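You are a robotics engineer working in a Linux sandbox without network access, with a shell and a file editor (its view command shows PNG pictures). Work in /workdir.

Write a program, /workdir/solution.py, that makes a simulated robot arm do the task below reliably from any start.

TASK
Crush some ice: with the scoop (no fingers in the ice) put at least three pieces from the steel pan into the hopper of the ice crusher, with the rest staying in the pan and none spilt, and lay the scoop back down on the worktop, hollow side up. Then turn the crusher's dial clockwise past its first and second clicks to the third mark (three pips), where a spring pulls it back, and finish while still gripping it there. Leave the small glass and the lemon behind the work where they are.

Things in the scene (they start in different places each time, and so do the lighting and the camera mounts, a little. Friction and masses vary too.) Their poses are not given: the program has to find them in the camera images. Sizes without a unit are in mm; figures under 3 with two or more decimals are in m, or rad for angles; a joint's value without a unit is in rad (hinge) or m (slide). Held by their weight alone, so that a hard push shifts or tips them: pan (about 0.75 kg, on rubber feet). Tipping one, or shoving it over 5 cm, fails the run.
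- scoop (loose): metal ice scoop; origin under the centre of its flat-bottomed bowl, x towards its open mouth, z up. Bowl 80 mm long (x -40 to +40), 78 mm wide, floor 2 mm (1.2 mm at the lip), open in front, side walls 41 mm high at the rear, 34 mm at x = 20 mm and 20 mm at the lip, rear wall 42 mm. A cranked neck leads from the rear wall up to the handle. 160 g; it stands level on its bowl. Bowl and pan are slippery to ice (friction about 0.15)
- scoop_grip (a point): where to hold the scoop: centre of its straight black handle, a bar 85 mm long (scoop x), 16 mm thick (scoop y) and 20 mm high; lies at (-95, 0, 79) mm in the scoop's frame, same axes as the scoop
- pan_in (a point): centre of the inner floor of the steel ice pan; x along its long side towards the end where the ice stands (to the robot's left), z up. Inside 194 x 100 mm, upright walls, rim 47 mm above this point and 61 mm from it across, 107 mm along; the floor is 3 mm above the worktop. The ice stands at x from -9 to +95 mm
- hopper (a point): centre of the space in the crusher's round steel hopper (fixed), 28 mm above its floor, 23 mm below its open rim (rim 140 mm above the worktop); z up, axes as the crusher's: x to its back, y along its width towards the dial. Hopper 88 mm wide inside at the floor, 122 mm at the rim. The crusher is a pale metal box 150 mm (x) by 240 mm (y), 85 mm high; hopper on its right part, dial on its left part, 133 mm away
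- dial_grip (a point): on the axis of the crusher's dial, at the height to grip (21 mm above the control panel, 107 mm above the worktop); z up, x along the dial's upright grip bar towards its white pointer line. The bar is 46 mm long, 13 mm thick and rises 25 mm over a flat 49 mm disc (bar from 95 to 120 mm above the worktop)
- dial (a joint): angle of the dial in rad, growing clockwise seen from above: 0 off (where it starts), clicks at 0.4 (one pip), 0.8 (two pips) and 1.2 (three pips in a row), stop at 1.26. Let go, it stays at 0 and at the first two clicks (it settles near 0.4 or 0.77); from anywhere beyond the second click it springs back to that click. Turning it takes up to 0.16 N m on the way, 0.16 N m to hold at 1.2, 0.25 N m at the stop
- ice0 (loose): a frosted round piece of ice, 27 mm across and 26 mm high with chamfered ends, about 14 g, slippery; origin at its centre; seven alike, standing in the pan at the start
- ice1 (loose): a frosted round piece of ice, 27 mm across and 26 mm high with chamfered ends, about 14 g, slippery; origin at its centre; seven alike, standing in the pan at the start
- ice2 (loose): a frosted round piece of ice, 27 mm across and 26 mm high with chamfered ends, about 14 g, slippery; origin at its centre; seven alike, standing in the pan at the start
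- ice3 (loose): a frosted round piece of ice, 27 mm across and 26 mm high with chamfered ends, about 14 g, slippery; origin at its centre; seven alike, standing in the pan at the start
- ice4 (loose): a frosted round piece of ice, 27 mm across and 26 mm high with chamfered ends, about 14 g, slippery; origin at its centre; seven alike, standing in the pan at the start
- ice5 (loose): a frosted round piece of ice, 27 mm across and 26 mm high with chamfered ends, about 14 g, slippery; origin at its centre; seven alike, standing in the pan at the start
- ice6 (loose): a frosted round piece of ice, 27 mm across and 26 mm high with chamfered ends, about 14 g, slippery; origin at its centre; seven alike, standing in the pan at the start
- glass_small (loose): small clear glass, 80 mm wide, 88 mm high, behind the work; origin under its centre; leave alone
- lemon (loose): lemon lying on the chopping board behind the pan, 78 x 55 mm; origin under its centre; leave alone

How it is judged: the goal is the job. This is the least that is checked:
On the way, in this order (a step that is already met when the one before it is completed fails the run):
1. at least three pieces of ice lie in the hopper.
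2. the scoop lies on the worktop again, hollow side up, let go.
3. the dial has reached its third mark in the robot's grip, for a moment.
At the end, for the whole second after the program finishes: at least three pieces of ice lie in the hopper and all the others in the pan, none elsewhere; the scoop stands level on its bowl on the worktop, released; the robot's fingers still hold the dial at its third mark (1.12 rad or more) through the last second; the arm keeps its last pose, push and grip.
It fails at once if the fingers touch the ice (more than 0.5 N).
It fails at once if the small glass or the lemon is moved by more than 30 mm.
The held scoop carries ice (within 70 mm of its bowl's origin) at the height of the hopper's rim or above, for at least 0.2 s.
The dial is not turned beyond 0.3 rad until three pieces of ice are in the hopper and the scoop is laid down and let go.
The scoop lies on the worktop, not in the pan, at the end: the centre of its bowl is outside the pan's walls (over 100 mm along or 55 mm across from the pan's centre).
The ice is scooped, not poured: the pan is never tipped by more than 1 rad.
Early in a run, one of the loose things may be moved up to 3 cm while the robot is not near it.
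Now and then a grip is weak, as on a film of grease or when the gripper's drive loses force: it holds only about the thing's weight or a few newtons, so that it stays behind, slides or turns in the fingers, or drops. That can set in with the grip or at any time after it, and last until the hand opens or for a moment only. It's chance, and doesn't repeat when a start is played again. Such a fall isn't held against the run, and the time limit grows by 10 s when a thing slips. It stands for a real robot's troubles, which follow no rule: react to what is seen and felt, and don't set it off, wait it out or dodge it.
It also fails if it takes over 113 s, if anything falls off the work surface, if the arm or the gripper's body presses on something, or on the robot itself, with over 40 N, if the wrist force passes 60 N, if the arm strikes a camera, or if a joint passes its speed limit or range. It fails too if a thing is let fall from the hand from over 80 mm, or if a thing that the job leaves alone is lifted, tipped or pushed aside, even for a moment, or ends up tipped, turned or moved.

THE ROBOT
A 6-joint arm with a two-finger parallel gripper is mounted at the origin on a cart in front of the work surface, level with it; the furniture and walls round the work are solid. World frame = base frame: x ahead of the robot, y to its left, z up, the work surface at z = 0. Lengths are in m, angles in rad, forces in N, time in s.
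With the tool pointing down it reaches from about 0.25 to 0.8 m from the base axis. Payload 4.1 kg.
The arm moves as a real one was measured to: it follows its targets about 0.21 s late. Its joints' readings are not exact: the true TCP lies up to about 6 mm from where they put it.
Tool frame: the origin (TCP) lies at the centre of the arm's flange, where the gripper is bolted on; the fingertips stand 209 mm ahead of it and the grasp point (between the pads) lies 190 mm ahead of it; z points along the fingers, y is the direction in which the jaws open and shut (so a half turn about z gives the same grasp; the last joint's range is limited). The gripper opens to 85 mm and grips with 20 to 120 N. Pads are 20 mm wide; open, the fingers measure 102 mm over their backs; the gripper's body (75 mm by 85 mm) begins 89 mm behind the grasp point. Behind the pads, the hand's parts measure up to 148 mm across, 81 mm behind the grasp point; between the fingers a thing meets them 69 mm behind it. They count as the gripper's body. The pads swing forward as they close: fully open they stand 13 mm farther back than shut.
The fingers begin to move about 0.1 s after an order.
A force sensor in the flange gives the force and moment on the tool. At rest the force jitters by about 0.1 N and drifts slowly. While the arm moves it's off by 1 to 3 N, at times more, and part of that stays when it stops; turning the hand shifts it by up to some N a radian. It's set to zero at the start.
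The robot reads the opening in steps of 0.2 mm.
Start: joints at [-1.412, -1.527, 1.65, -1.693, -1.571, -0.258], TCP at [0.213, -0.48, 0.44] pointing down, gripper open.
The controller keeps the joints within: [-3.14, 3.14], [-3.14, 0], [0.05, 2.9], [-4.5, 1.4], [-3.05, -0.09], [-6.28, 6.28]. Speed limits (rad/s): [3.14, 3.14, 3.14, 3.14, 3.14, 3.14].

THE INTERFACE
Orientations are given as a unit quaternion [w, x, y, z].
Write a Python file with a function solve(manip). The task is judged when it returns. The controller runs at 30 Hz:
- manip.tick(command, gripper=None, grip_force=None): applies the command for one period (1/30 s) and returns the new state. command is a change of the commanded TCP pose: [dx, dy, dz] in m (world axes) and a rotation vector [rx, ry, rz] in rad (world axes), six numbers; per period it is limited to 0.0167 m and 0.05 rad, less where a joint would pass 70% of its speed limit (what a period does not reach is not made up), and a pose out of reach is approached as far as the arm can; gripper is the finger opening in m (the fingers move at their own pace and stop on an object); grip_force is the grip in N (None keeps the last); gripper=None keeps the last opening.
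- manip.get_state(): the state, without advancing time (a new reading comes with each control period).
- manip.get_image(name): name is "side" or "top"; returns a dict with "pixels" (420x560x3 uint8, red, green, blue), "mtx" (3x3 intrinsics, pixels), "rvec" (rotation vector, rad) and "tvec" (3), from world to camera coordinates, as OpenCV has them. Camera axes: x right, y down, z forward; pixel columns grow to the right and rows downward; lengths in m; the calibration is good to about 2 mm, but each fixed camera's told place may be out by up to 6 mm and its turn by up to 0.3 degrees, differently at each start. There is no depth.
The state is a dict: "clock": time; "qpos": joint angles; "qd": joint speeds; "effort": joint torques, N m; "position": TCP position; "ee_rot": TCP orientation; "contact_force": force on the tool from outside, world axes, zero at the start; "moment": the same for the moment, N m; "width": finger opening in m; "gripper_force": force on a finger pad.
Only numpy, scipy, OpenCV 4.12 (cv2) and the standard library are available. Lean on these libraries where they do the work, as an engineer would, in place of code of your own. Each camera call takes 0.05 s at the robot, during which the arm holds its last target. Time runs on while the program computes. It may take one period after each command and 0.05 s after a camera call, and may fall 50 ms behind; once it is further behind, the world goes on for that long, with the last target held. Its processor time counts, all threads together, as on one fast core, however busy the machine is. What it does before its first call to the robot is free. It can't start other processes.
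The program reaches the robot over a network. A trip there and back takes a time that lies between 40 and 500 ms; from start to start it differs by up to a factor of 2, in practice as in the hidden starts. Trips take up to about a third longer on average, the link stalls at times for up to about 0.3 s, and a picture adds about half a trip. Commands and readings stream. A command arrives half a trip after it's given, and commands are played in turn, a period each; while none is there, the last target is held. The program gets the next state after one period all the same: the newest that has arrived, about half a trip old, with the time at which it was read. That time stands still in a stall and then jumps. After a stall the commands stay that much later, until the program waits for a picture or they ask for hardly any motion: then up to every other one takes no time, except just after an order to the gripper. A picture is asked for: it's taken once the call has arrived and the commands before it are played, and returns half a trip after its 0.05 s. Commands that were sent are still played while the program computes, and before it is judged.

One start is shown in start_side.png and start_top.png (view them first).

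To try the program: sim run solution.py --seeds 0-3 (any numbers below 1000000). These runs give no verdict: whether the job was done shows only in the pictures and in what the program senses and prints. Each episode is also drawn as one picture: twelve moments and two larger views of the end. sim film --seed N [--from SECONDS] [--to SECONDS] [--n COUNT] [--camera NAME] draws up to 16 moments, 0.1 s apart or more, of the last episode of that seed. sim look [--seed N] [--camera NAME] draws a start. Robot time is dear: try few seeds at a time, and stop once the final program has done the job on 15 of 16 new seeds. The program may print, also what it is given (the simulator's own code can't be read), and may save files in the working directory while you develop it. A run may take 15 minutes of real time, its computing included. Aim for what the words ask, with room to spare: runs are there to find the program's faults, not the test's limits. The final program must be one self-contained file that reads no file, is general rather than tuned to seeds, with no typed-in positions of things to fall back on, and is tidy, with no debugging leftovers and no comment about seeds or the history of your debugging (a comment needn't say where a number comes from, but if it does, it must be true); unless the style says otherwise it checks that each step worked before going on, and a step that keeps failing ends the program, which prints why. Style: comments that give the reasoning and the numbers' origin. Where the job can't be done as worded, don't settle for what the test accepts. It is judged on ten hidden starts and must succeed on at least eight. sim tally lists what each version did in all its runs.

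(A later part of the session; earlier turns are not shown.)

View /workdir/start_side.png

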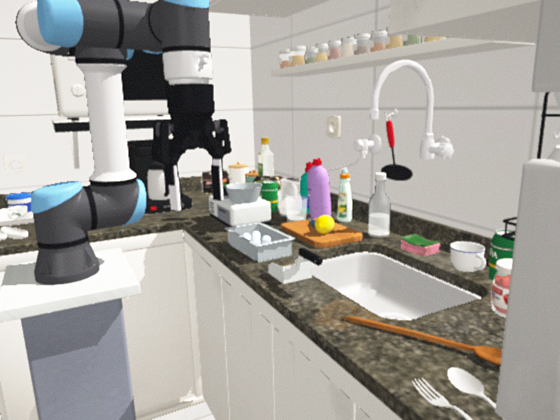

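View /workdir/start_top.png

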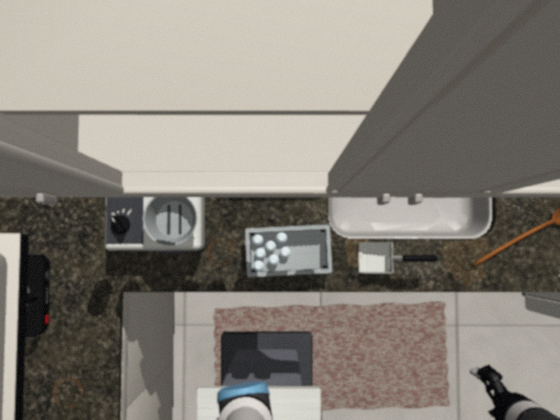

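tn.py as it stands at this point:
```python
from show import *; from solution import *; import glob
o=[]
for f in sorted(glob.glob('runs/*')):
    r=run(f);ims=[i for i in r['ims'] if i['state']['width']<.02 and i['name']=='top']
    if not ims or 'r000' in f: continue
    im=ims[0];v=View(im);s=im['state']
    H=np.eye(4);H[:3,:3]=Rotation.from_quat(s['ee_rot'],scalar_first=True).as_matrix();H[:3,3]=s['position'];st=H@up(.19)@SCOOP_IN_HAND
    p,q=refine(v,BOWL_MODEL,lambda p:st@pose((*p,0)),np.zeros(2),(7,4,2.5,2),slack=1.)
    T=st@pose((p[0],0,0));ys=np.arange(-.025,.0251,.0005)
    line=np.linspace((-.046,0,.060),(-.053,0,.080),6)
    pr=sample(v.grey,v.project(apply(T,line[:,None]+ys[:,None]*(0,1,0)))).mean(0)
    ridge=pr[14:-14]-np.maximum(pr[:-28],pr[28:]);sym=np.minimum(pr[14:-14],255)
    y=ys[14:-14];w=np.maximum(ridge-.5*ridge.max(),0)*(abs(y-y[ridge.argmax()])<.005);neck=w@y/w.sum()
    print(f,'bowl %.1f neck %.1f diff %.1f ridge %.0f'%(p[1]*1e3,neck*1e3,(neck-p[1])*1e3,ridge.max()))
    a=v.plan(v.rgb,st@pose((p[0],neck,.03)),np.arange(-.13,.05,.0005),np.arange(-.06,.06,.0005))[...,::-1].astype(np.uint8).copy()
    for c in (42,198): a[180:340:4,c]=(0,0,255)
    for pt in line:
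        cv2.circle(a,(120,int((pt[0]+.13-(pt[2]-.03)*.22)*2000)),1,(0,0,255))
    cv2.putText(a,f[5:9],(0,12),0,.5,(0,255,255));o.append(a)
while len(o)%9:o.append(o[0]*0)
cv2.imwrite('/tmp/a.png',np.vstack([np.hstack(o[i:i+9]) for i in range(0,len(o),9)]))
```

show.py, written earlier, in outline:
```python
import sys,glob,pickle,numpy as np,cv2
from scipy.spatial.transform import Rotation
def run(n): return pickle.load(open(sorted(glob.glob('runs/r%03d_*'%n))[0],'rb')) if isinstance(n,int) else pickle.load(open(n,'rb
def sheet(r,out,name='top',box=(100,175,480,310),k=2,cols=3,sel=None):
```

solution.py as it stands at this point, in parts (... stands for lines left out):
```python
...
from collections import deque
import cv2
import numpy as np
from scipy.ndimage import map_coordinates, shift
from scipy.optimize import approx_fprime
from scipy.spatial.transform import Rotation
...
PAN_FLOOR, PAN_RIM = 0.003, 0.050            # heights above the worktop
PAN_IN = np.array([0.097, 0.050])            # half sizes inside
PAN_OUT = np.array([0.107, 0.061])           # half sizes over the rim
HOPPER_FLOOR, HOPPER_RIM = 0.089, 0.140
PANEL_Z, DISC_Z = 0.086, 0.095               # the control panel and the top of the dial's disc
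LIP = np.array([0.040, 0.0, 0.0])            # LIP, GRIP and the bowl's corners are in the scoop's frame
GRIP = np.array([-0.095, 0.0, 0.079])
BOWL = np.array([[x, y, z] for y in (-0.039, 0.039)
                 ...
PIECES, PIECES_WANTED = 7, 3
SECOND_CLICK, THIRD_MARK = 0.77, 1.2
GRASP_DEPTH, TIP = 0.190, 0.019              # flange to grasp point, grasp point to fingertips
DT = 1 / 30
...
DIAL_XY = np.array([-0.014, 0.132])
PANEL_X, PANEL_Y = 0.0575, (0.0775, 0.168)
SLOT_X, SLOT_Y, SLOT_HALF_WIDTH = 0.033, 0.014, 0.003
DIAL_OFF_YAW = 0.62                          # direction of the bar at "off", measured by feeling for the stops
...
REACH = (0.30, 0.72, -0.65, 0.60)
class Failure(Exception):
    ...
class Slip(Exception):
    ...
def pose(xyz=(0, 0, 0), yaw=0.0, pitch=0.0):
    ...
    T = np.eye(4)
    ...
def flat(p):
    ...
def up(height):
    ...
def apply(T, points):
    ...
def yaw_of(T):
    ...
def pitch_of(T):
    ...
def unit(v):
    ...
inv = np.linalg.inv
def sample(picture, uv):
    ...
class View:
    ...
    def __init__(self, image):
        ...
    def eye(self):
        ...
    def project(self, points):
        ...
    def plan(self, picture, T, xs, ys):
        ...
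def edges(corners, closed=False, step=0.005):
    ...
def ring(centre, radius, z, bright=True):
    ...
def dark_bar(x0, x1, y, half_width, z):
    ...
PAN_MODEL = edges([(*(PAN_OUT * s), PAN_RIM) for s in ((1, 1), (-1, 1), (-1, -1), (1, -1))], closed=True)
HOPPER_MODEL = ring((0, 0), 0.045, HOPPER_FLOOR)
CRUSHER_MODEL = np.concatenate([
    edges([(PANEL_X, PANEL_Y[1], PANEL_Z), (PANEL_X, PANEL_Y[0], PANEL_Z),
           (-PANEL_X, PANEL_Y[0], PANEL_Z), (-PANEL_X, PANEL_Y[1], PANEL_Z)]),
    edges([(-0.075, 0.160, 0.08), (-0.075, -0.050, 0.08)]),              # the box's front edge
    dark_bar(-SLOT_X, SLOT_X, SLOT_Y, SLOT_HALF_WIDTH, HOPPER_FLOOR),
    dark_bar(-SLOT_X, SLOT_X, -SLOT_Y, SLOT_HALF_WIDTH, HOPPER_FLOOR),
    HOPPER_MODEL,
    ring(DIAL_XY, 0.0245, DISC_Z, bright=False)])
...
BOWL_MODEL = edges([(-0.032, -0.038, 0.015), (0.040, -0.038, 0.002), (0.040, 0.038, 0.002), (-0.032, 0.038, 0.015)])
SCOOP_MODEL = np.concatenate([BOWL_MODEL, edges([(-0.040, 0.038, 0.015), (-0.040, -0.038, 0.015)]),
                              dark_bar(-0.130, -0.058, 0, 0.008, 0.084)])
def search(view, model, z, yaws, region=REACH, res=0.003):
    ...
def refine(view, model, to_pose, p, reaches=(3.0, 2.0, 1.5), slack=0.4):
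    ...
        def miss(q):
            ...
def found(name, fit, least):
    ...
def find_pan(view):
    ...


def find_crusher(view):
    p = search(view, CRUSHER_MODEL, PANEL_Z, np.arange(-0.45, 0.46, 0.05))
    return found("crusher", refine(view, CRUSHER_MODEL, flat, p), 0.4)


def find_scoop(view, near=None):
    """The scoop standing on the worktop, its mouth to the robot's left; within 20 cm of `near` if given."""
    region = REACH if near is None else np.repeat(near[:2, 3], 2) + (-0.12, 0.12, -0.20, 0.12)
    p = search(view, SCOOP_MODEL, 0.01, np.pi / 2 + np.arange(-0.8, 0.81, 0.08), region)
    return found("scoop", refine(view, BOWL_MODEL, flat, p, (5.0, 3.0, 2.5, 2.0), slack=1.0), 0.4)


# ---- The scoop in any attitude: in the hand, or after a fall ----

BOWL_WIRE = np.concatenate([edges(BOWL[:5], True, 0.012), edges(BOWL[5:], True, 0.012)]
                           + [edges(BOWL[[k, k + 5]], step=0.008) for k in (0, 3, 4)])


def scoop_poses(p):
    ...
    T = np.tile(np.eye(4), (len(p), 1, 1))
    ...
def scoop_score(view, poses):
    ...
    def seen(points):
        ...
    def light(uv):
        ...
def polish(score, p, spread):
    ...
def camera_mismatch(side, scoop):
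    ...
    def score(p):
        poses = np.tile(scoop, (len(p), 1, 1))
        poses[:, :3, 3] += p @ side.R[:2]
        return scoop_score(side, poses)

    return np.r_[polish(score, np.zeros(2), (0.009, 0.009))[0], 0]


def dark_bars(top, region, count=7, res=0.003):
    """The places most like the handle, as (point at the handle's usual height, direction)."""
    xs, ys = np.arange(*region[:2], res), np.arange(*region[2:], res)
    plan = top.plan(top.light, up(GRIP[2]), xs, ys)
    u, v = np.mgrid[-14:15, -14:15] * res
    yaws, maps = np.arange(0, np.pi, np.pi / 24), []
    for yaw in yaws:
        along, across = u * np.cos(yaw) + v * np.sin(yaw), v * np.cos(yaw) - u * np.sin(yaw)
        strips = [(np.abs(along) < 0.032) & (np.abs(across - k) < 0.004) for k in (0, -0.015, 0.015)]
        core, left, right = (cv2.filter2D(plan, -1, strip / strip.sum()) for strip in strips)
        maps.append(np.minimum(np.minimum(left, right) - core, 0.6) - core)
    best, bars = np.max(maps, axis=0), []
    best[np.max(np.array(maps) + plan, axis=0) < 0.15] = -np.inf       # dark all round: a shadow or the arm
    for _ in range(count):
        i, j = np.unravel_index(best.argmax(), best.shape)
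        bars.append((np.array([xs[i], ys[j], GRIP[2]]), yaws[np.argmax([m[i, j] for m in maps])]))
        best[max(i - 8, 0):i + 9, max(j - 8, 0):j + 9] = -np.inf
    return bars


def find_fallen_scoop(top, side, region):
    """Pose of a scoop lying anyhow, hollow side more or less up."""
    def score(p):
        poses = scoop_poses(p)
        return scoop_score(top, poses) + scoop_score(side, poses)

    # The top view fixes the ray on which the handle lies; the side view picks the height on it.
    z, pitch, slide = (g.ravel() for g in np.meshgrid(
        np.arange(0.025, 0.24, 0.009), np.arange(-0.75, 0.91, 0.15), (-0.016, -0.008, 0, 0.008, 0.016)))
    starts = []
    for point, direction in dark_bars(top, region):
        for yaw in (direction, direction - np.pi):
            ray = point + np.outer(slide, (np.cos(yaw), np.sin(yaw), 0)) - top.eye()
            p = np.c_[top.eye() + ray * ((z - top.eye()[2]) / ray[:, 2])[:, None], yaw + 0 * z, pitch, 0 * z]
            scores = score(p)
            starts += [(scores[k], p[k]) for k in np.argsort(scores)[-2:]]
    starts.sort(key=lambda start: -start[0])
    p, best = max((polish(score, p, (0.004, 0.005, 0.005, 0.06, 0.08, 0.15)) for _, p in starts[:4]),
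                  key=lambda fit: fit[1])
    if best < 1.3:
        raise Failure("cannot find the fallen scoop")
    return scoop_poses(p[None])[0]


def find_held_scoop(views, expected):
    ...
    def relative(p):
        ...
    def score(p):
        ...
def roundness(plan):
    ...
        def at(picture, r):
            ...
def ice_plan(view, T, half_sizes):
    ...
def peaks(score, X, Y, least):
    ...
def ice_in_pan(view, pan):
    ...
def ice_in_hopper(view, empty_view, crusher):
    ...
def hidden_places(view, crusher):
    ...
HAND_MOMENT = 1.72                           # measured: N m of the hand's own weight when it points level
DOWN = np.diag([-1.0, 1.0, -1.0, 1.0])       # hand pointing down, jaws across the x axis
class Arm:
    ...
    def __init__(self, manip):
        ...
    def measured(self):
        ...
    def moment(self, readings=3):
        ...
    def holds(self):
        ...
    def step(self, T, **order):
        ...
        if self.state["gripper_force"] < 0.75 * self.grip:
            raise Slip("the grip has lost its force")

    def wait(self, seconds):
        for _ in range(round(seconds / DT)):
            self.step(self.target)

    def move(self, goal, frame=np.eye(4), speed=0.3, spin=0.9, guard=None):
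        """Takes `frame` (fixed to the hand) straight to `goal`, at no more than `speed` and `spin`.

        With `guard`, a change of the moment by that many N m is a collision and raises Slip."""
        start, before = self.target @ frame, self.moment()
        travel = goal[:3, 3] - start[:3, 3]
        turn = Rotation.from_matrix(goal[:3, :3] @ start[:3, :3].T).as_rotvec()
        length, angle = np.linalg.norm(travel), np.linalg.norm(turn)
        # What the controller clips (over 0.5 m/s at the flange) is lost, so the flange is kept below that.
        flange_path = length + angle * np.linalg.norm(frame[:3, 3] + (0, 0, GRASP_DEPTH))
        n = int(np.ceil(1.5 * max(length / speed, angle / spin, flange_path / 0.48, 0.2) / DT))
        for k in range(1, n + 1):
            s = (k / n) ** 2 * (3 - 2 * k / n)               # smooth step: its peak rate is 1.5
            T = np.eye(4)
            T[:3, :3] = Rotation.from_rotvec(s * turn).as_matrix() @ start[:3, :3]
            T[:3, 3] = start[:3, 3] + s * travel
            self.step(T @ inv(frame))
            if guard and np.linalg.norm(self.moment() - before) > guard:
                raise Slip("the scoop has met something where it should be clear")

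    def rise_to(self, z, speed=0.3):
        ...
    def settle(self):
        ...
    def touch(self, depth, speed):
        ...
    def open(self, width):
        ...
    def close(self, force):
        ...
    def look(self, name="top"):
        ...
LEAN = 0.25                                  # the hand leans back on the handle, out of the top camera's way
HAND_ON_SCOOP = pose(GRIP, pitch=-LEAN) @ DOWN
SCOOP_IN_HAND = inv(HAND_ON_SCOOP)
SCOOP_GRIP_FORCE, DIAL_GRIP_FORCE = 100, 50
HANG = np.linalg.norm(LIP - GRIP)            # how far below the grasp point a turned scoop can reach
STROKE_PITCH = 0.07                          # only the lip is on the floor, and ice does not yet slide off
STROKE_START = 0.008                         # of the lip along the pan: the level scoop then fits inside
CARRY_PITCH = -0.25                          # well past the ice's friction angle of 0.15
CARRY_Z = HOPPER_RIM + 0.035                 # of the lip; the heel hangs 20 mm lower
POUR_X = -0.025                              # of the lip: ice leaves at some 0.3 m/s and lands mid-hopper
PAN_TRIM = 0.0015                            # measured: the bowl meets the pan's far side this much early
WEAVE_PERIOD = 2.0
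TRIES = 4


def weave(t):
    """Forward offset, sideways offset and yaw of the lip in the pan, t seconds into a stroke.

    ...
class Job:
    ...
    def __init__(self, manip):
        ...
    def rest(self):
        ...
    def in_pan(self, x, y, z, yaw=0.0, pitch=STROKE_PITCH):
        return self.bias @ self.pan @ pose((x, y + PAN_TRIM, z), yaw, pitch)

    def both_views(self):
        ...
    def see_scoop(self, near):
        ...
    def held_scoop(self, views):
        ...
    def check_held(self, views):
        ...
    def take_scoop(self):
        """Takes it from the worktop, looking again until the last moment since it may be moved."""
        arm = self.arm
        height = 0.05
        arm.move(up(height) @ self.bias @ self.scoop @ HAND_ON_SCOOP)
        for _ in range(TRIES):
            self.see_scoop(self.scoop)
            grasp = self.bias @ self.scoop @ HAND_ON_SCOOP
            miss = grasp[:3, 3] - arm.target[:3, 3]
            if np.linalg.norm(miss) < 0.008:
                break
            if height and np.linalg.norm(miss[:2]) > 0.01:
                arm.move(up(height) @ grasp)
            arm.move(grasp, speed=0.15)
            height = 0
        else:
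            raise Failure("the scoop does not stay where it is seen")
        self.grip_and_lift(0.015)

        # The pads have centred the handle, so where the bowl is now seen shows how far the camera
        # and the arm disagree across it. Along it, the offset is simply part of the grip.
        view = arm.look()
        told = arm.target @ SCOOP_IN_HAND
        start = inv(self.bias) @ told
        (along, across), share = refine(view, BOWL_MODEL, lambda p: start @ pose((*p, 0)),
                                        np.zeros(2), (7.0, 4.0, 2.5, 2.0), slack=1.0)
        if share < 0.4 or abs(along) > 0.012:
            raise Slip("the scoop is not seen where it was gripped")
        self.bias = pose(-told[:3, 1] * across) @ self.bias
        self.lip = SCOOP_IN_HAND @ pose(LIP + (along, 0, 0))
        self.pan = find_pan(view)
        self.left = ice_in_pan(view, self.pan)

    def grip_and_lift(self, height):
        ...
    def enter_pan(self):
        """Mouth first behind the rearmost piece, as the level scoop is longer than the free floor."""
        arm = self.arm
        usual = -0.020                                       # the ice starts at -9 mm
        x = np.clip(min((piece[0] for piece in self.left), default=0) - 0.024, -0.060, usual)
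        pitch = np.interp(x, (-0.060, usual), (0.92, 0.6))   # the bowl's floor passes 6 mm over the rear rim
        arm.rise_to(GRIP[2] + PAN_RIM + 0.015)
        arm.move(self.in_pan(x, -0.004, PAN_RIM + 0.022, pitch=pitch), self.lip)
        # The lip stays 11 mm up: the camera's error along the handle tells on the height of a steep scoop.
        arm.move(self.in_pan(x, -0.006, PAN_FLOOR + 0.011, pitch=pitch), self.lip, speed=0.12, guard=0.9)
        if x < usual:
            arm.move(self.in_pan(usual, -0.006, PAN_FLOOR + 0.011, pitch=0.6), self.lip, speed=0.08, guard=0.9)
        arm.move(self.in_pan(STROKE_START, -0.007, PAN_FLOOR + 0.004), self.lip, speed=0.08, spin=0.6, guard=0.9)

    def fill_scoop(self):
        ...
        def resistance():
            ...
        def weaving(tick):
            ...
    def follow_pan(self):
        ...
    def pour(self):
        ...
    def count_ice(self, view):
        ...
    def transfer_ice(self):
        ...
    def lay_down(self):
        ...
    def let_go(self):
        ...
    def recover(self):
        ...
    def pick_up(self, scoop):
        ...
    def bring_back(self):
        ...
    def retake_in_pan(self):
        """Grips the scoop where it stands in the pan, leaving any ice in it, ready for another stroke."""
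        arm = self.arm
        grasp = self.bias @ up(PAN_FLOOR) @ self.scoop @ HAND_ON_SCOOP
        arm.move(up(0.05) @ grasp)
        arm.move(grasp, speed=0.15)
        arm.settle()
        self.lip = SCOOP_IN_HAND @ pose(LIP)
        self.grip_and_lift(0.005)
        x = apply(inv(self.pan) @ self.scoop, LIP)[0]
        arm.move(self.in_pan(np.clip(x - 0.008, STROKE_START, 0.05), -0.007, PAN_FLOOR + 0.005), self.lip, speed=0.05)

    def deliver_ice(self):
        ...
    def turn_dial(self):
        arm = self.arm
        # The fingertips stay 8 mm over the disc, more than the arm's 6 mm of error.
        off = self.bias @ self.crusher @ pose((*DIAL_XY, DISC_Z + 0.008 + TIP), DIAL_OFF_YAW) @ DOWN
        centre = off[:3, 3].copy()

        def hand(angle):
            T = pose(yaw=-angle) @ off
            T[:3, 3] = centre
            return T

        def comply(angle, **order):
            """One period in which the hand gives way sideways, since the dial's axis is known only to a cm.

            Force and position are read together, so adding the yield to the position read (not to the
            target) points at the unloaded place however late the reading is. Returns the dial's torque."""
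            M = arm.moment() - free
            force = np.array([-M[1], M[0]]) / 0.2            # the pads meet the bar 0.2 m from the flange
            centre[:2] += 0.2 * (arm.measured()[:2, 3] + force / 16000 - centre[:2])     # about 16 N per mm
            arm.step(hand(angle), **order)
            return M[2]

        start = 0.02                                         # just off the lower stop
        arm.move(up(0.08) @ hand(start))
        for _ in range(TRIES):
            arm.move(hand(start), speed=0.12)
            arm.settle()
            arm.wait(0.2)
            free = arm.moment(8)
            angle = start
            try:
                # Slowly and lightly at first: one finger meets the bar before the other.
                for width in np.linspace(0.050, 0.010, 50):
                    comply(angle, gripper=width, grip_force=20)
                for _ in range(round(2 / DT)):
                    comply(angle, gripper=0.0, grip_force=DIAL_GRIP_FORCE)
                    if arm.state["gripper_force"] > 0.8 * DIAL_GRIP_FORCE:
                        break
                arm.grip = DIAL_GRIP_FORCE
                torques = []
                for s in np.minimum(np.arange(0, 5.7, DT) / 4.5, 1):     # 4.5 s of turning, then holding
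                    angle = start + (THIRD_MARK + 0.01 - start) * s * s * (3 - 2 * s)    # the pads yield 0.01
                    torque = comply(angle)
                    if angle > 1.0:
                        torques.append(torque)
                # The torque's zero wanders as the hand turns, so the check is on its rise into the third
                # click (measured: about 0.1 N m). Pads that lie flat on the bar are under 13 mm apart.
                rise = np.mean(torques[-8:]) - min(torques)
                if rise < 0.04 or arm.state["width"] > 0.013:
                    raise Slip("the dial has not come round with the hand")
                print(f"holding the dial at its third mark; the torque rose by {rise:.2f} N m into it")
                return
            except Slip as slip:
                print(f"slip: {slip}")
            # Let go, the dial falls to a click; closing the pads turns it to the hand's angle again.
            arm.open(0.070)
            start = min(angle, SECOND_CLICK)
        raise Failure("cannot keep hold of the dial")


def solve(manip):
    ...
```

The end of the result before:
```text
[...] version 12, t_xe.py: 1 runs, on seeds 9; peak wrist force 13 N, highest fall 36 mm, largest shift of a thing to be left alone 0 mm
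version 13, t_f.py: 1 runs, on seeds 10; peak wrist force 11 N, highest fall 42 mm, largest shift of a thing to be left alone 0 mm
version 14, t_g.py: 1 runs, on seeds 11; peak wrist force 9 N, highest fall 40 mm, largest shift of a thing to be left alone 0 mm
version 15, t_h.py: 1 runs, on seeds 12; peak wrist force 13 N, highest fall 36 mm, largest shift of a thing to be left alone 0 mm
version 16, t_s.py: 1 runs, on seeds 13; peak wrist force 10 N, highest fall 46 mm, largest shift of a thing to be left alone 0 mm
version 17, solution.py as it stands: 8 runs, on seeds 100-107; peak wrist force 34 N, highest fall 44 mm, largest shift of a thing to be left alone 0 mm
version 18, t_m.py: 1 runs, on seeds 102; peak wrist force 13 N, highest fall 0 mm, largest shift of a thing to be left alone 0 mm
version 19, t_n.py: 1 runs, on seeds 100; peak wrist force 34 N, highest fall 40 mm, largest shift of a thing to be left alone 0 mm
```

```bash
cd /workdir && python3 tn.py
```

View /tmp/a.png

```text
runs/a_6193.pkl bowl 0.2 neck -11.8 diff -12.0 ridge 29
runs/b_5348.pkl bowl -4.4 neck -4.6 diff -0.2 ridge 43
runs/d_3139.pkl bowl -1.4 neck -0.1 diff 1.3 ridge 49
runs/f_4111.pkl bowl -1.3 neck -1.7 diff -0.5 ridge 28
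runs/g_4181.pkl bowl 3.5 neck 2.8 diff -0.7 ridge 76
runs/h_5817.pkl bowl -1.3 neck -2.8 diff -1.5 ridge 51
runs/m_47.pkl bowl 0.7 neck -8.8 diff -9.5 ridge 47
runs/n_7265.pkl bowl -0.8 neck -1.8 diff -1.0 ridge 36
runs/r001_1195.pkl bowl 3.5 neck 1.0 diff -2.5 ridge 23
runs/r002_8539.pkl bowl -3.2 neck -4.0 diff -0.9 ridge 55
runs/r003_3718.pkl bowl 3.4 neck 3.4 diff 0.0 ridge 37
runs/r004_2491.pkl bowl -0.8 neck -0.0 diff 0.8 ridge 27
runs/r005_1512.pkl bowl -3.0 neck -2.0 diff 1.0 ridge 29
runs/r006_4174.pkl bowl -4.3 neck -5.3 diff -0.9 ridge 70
runs/s_1747.pkl bowl -3.8 neck -5.4 diff -1.6 ridge 30
runs/xa_6193.pkl bowl -2.1 neck -17.8 diff -15.7 ridge 35
runs/xc_2658.pkl bowl -2.7 neck -3.7 diff -1.0 ridge 54
runs/xe_2695.pkl bowl -5.6 neck -8.7 diff -3.1 ridge 33
```

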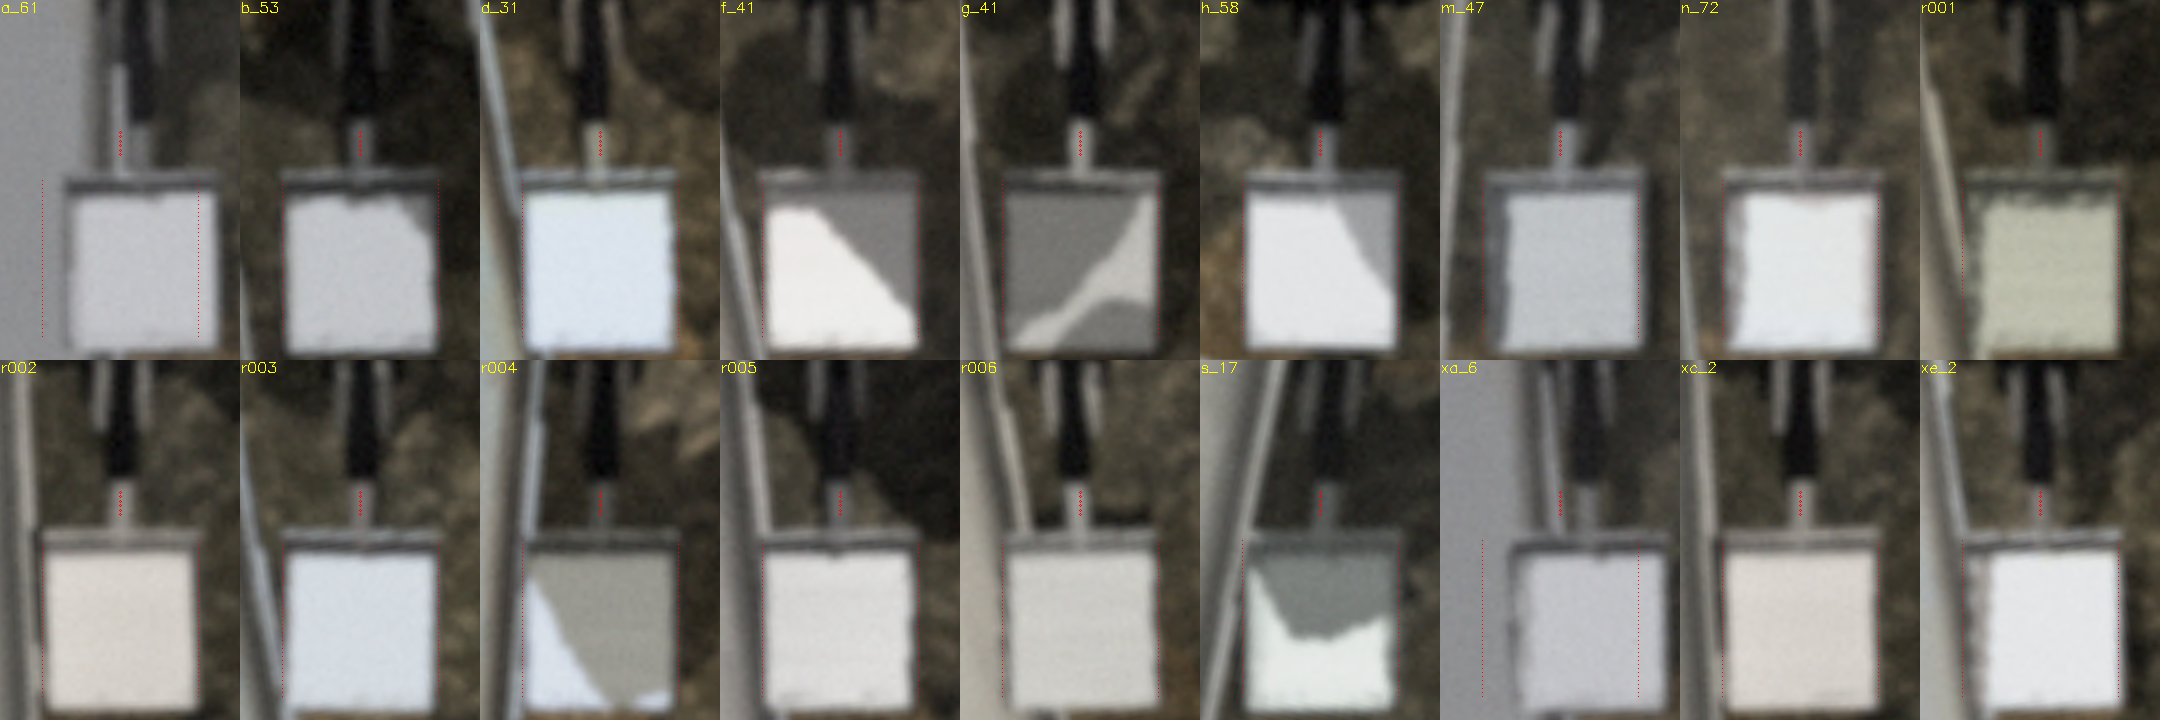

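```bash
cd /workdir && cat > tn2.py <<'E'
from show import *; from solution import *; import glob
def neck_offset(view, scoop):
    ys = np.arange(-0.024, 0.0241, 0.0005)
    def profile(a, b):
        points = np.linspace(a, b, 6)[:, None] + np.outer(ys, (0, 1, 0))
        return sample(view.light, view.project(apply(scoop, points))).mean(axis=0)
    neck, handle = profile((-0.046, 0, 0.060), (-0.052, 0, 0.078)), profile((-0.060, 0, 0.087), (-0.072, 0, 0.087))
    flank=14
    ridge = neck[flank:-flank] - np.maximum(neck[:-2*flank], neck[2*flank:])
    step=(neck-handle)[flank:-flank]
    y=ys[flank:-flank]
    return y,ridge,step
o=[]
for f in sorted(glob.glob('runs/*')):
    r=run(f);ims=[i for i in r['ims'] if i['state']['width']<.02 and i['name']=='top']
    if not ims or 'r000' in f: continue
    im=ims[0];v=View(im);s=im['state']
    H=np.eye(4);H[:3,:3]=Rotation.from_quat(s['ee_rot'],scalar_first=True).as_matrix();H[:3,3]=s['position'];st=H@up(.19)@SCOOP_IN_HAND
    p,q=refine(v,BOWL_MODEL,lambda p:st@pose((*p,0)),np.zeros(2),(7,4,2.5,2),slack=1.)
    T=st@pose((p[0],0,0))
    y,ridge,step=neck_offset(v,T)
    def cen(sc):
        w=np.maximum(sc-.5*sc.max(),0)*(abs(y-y[sc.argmax()])<.006);return w@y/w.sum()*1e3
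    sc=np.minimum(step,9)*np.clip(ridge/.1+1,0,1)
    k=abs(y-y[step.argmax()])>.008
    print(f,'along %.1f bowl %.1f ridge %.1f step %.1f sum %.1f  | ridge %.2f step %.2f 2nd %.2f'%(p[0]*1e3,p[1]*1e3,cen(ridge),cen(step),cen(step+ridge),ridge.max(),step.max(),step[k].max()))
    a=np.full((200,230,3),255,np.uint8)
    for c,col in((ridge,(0,0,255)),(step,(255,0,0))): cv2.polylines(a,[np.c_[115+y*6000,140-c*80].astype(np.int32)],False,col)
    cv2.line(a,(0,140),(230,140),(0,0,0));cv2.putText(a,f[5:9],(0,12),0,.5,(0,0,0));o.append(a)
while len(o)%9:o.append(o[0]*0)
cv2.imwrite('/tmp/a.png',np.vstack([np.hstack(o[i:i+9]) for i in range(0,len(o),9)]))
E
python3 tn2.py
```

View /tmp/a.png

```text
runs/a_6193.pkl along 0.6 bowl 0.2 ridge -11.9 step -1.1 sum -1.1  | ridge 0.21 step 0.97 2nd 0.32
runs/b_5348.pkl along 0.9 bowl -4.4 ridge -4.7 step -3.8 sum -4.6  | ridge 0.55 step 1.17 2nd 0.64
runs/d_3139.pkl along 0.2 bowl -1.4 ridge -0.1 step -0.4 sum -0.5  | ridge 0.41 step 1.42 2nd 0.87
runs/f_4111.pkl along -0.1 bowl -1.3 ridge -1.8 step -1.6 sum -1.8  | ridge 0.32 step 1.07 2nd 0.58
runs/g_4181.pkl along 0.7 bowl 3.5 ridge 2.8 step 3.2 sum 2.9  | ridge 0.68 step 1.64 2nd 0.67
runs/h_5817.pkl along 0.0 bowl -1.3 ridge -2.8 step -2.7 sum -2.8  | ridge 0.54 step 1.54 2nd 0.65
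runs/m_47.pkl along 0.5 bowl 0.7 ridge -8.7 step -7.9 sum -8.6  | ridge 0.39 step 1.20 2nd 0.49
runs/n_7265.pkl along 0.3 bowl -0.8 ridge -1.9 step -1.5 sum -1.8  | ridge 0.33 step 0.86 2nd 0.25
runs/r001_1195.pkl along 0.9 bowl 3.5 ridge 0.9 step 1.8 sum 1.3  | ridge 0.27 step 1.24 2nd 0.67
runs/r002_8539.pkl along 1.2 bowl -3.2 ridge -4.1 step -4.4 sum -4.3  | ridge 0.46 step 1.60 2nd 0.69
runs/r003_3718.pkl along 1.1 bowl 3.4 ridge 3.4 step 3.9 sum 3.8  | ridge 0.35 step 1.39 2nd 0.56
runs/r004_2491.pkl along 1.1 bowl -0.8 ridge -0.1 step -0.6 sum -0.2  | ridge 0.35 step 1.26 2nd 0.52
runs/r005_1512.pkl along 1.0 bowl -3.0 ridge -1.9 step -3.8 sum -2.2  | ridge 0.29 step 1.12 2nd 0.88
runs/r006_4174.pkl along 1.1 bowl -4.3 ridge -5.2 step -5.9 sum -5.4  | ridge 0.60 step 1.60 2nd 0.57
runs/s_1747.pkl along 0.2 bowl -3.8 ridge -5.3 step -5.8 sum -5.5  | ridge 0.36 step 0.95 2nd 0.59
runs/xa_6193.pkl along -0.2 bowl -2.1 ridge -4.2 step -3.8 sum -4.0  | ridge 0.29 step 0.96 2nd 0.52
runs/xc_2658.pkl along 0.5 bowl -2.7 ridge -3.7 step -4.1 sum -3.8  | ridge 0.46 step 1.56 2nd 0.74
runs/xe_2695.pkl along 0.2 bowl -5.6 ridge -8.6 step -7.9 sum -8.3  | ridge 0.30 step 1.26 2nd 0.55
```

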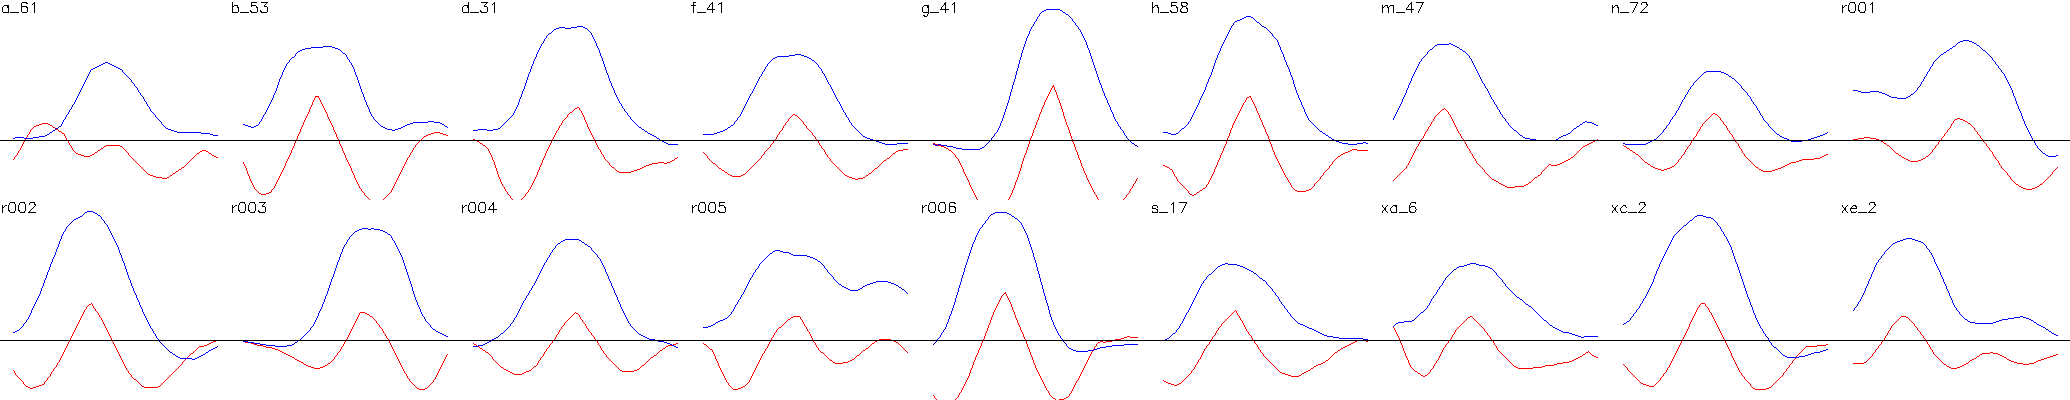

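```bash
cd /workdir && cp solution.py v17.py && python3 - <<'E'
s=open('solution.py').read()
def rep(a,b,n=1):
    global s
    assert s.count(a)==n,(a,s.count(a))
    s=s.replace(a,b)
# --- neck calibration
rep('''# ---- The scoop in any attitude''','''def neck_offset(view, scoop):
    """How far along the y axis of pose `scoop` the neck is seen: a pale strip that ends in the black handle.

    The bowl's sides would mislead by up to a cm, as the shadow of a wall passes for its edge."""
    ys = np.linspace(-0.027, 0.027, 109)

    def profile(start, end):
        points = np.linspace(start, end, 6)[:, None] + np.outer(ys, (0, 1, 0))
        return sample(view.light, view.project(apply(scoop, points))).mean(axis=0)

    neck, handle = profile((-0.046, 0, 0.060), (-0.052, 0, 0.078)), profile((-0.060, 0, 0.087), (-0.072, 0, 0.087))
    flanks = np.maximum(neck[:-28], neck[28:])                   # 7 mm to either side
    ys, score = ys[14:-14], (2 * neck - handle)[14:-14] - flanks
    crest = np.maximum(score - 0.5 * score.max(), 1e-9) * (np.abs(ys - ys[score.argmax()]) < 0.006)
    return crest @ ys / crest.sum()


# ---- The scoop in any attitude''')
rep('''so where the bowl is now seen shows''','''so where the neck is now seen shows''')
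rep('''        (along, across), share = refine(view, BOWL_MODEL, lambda p: start @ pose((*p, 0)),
                                        np.zeros(2), (7.0, 4.0, 2.5, 2.0), slack=1.0)
''','''        (along, _), share = refine(view, BOWL_MODEL, lambda p: start @ pose((*p, 0)),
                                   np.zeros(2), (7.0, 4.0, 2.5, 2.0), slack=1.0)
''')
rep('''        self.bias = pose(-told[:3, 1] * across) @ self.bias
''','''        across = neck_offset(view, start @ pose((along, 0, 0)))
        self.bias = pose(-told[:3, 1] * across) @ self.bias
''')
rep('''PAN_TRIM = 0.0015                            # measured: the bowl meets the pan's far side this much early
''','')
rep('y + PAN_TRIM','y')
rep('self.in_pan(x, -0.004, PAN_RIM + 0.022','self.in_pan(x, 0, PAN_RIM + 0.022')
rep('self.in_pan(x, -0.006, PAN_FLOOR + 0.011','self.in_pan(x, 0, PAN_FLOOR + 0.011')
rep('self.in_pan(usual, -0.006,','self.in_pan(usual, 0,')
rep('self.in_pan(STROKE_START, -0.007,','self.in_pan(STROKE_START, -0.005,')
rep('STROKE_START, 0.05), -0.007,','STROKE_START, 0.05), -0.005,')
# --- guard
rep('guard=0.9','guarded=True',4)
rep('guard=None','guarded=False')
rep('''        With `guard`, a change of the moment by that many N m is a collision and raises Slip."""
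        start, before = self.target @ frame, self.moment()
''','''        If `guarded`, a collision raises Slip. Brushing along a wall beside the scoop does not count."""
        start, moment, force = self.target @ frame, self.moment(), np.array(self.state["contact_force"])
''')
rep('''            if guard and np.linalg.norm(self.moment() - before) > guard:
''','''            # 0.9 N m is 3 N at the lip; the force reading alone wanders by several N in motion.
            if guarded and (abs((self.moment() - moment) @ self.target[:3, 1]) > 0.9
                            or np.linalg.norm(self.state["contact_force"] - force) > 15):
''')
# --- fallen scoop
rep('''def find_scoop(view, near=None):
    """The scoop standing on the worktop, its mouth to the robot's left; within 20 cm of `near` if given."""
    region = REACH if near is None else np.repeat(near[:2, 3], 2) + (-0.12, 0.12, -0.20, 0.12)
    p = search(view, SCOOP_MODEL, 0.01, np.pi / 2 + np.arange(-0.8, 0.81, 0.08), region)
''','''def search_scoop(view, region):
    """Coarse place of a scoop that stands level, its mouth to the robot's left."""
    return search(view, SCOOP_MODEL, 0.01, np.pi / 2 + np.arange(-0.8, 0.81, 0.08), region)


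def find_scoop(view, near=None):
    """The scoop standing on the worktop; within 20 cm of `near` if given."""
    p = search_scoop(view, REACH if near is None else np.repeat(near[:2, 3], 2) + (-0.12, 0.12, -0.20, 0.12))
''')
rep('def dark_bars(top, region, count=7','def dark_bars(top, region, count=9')
rep('''    p, best = max((polish(score, p, (0.004, 0.005, 0.005, 0.06, 0.08, 0.15)) for _, p in starts[:4]),
                  key=lambda fit: fit[1])
''','''    # Beside its own shadow the handle hardly stands out, so the bowl of a standing scoop gives a start too.
    standing = search_scoop(top, region)
    starts = [p for _, p in starts[:4]] + [np.r_[apply(flat(standing), GRIP), standing[2], 0, 0]]
    p, best = max((polish(score, p, (0.004, 0.005, 0.005, 0.06, 0.08, 0.15)) for p in starts),
                  key=lambda fit: fit[1])
''')
# --- dial
rep('''        def comply(angle, **order):
''','''        def side_force():
            M = arm.moment() - free
            return np.array([-M[1], M[0]]) / 0.2             # the pads meet the bar 0.2 m from the flange

        def comply(angle, **order):
''')
rep('''            M = arm.moment() - free
            force = np.array([-M[1], M[0]]) / 0.2            # the pads meet the bar 0.2 m from the flange
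            centre[:2] += 0.2 * (arm.measured()[:2, 3] + force / 16000 - centre[:2])     # about 16 N per mm
            arm.step(hand(angle), **order)
            return M[2]
''','''            stiffness = 6000 if arm.state["width"] > 0.016 else 16000    # measured, N/m: one finger, or both
            centre[:2] += 0.2 * (arm.measured()[:2, 3] + side_force() / stiffness - centre[:2])
            arm.step(hand(angle), **order)
            return (arm.moment() - free)[2]
''')
rep('''        arm.move(up(0.08) @ hand(start))
''','''        arm.step(arm.target, gripper=0.056, grip_force=20)
        arm.move(up(0.08) @ hand(start))
''')
rep('''                # Slowly and lightly at first: one finger meets the bar before the other.
                for width in np.linspace(0.050, 0.010, 50):
                    comply(angle, gripper=width, grip_force=20)
''','''                # One finger meets the bar before the other: close slowly, and pause while the hand gives way.
                width = 0.046
                for _ in range(round(8 / DT)):
                    width -= DT * 0.012 * np.clip(1.2 - np.linalg.norm(side_force()) / 3, 0.1, 1)
                    comply(angle, gripper=width, grip_force=20)
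                    if width < 0.010:
                        break
''')
rep('arm.open(0.070)','arm.open(0.056)')
open('solution.py','w').write(s)
E
cat > tf.py <<'E'
from show import *; from solution import *; import glob,time
for f in sorted(glob.glob('runs/*')):
    r=run(f)
    if 'marks' not in r or not any(t=='recover' for k,t in r['marks']): continue
    ims=r['ims'];top0,side0=View(ims[0]),View(ims[1]);sc=find_scoop(top0);cr=find_crusher(top0);mm=camera_mismatch(side0,sc)
    for a,b in zip(ims[2:],ims[3:]):
        if a['name']=='top' and b['name']=='side' and a['state']['width']>.05:
            t,s=View(a),View(b);s.t=s.t+mm
            rest=sc@HAND_ON_SCOOP
            t0=time.process_time()
            try:
                T=find_fallen_scoop(t,s,(*REACH[:2],rest[1,3]-.12,cr[1,3]+.1))
                print(f,round(a['state']['clock'],1),apply(T,GRIP).round(3),Rotation.from_matrix(T[:3,:3]).as_euler('ZYX').round(2),(scoop_score(t,T[None])+scoop_score(s,T[None])).round(2),'rest',rest[:2,3].round(3),round(time.process_time()-t0,2))
            except Failure as e: print(f,e)
E
python3 tf.py
```

```text
runs/a_6193.pkl 23.6 [ 0.559 -0.19   0.083] [ 1.47  0.01 -0.06] [2.21] rest [ 0.494 -0.419] 1.14
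runs/a_6193.pkl 33.6 [ 0.56  -0.191  0.081] [ 1.48  0.07 -0.07] [2.23] rest [ 0.494 -0.419] 1.11
runs/b_5348.pkl 17.1 [ 0.53  -0.221  0.084] [ 1.62  0.13 -0.01] [2.05] rest [ 0.474 -0.428] 1.16
runs/d_3139.pkl 13.2 [ 0.516 -0.218  0.08 ] [ 1.22  0.05 -0.08] [1.85] rest [ 0.467 -0.393] 1.16
runs/g_4181.pkl 46.9 [ 0.47  -0.423  0.079] [ 1.47 -0.03 -0.01] [2.3] rest [ 0.473 -0.419] 1.16
runs/h_5817.pkl 47.0 [ 0.484 -0.374  0.081] [1.57 0.02 0.01] [2.96] rest [ 0.479 -0.376] 1.17
runs/m_47.pkl 23.2 [ 0.512 -0.401  0.079] [ 1.67 -0.01 -0.01] [1.99] rest [ 0.503 -0.412] 1.11
runs/xc_2658.pkl 37.1 [ 0.487 -0.429  0.08 ] [1.54 0.01 0.01] [2.92] rest [ 0.484 -0.383] 1.09
runs/xe_2695.pkl 37.6 [ 0.563 -0.195  0.079] [ 1.61  0.02 -0.06] [1.98] rest [ 0.472 -0.377] 1.1
runs/xe_2695.pkl 56.1 [ 0.475 -0.378  0.078] [ 1.49 -0.03  0.02] [2.46] rest [ 0.472 -0.377] 1.1
```

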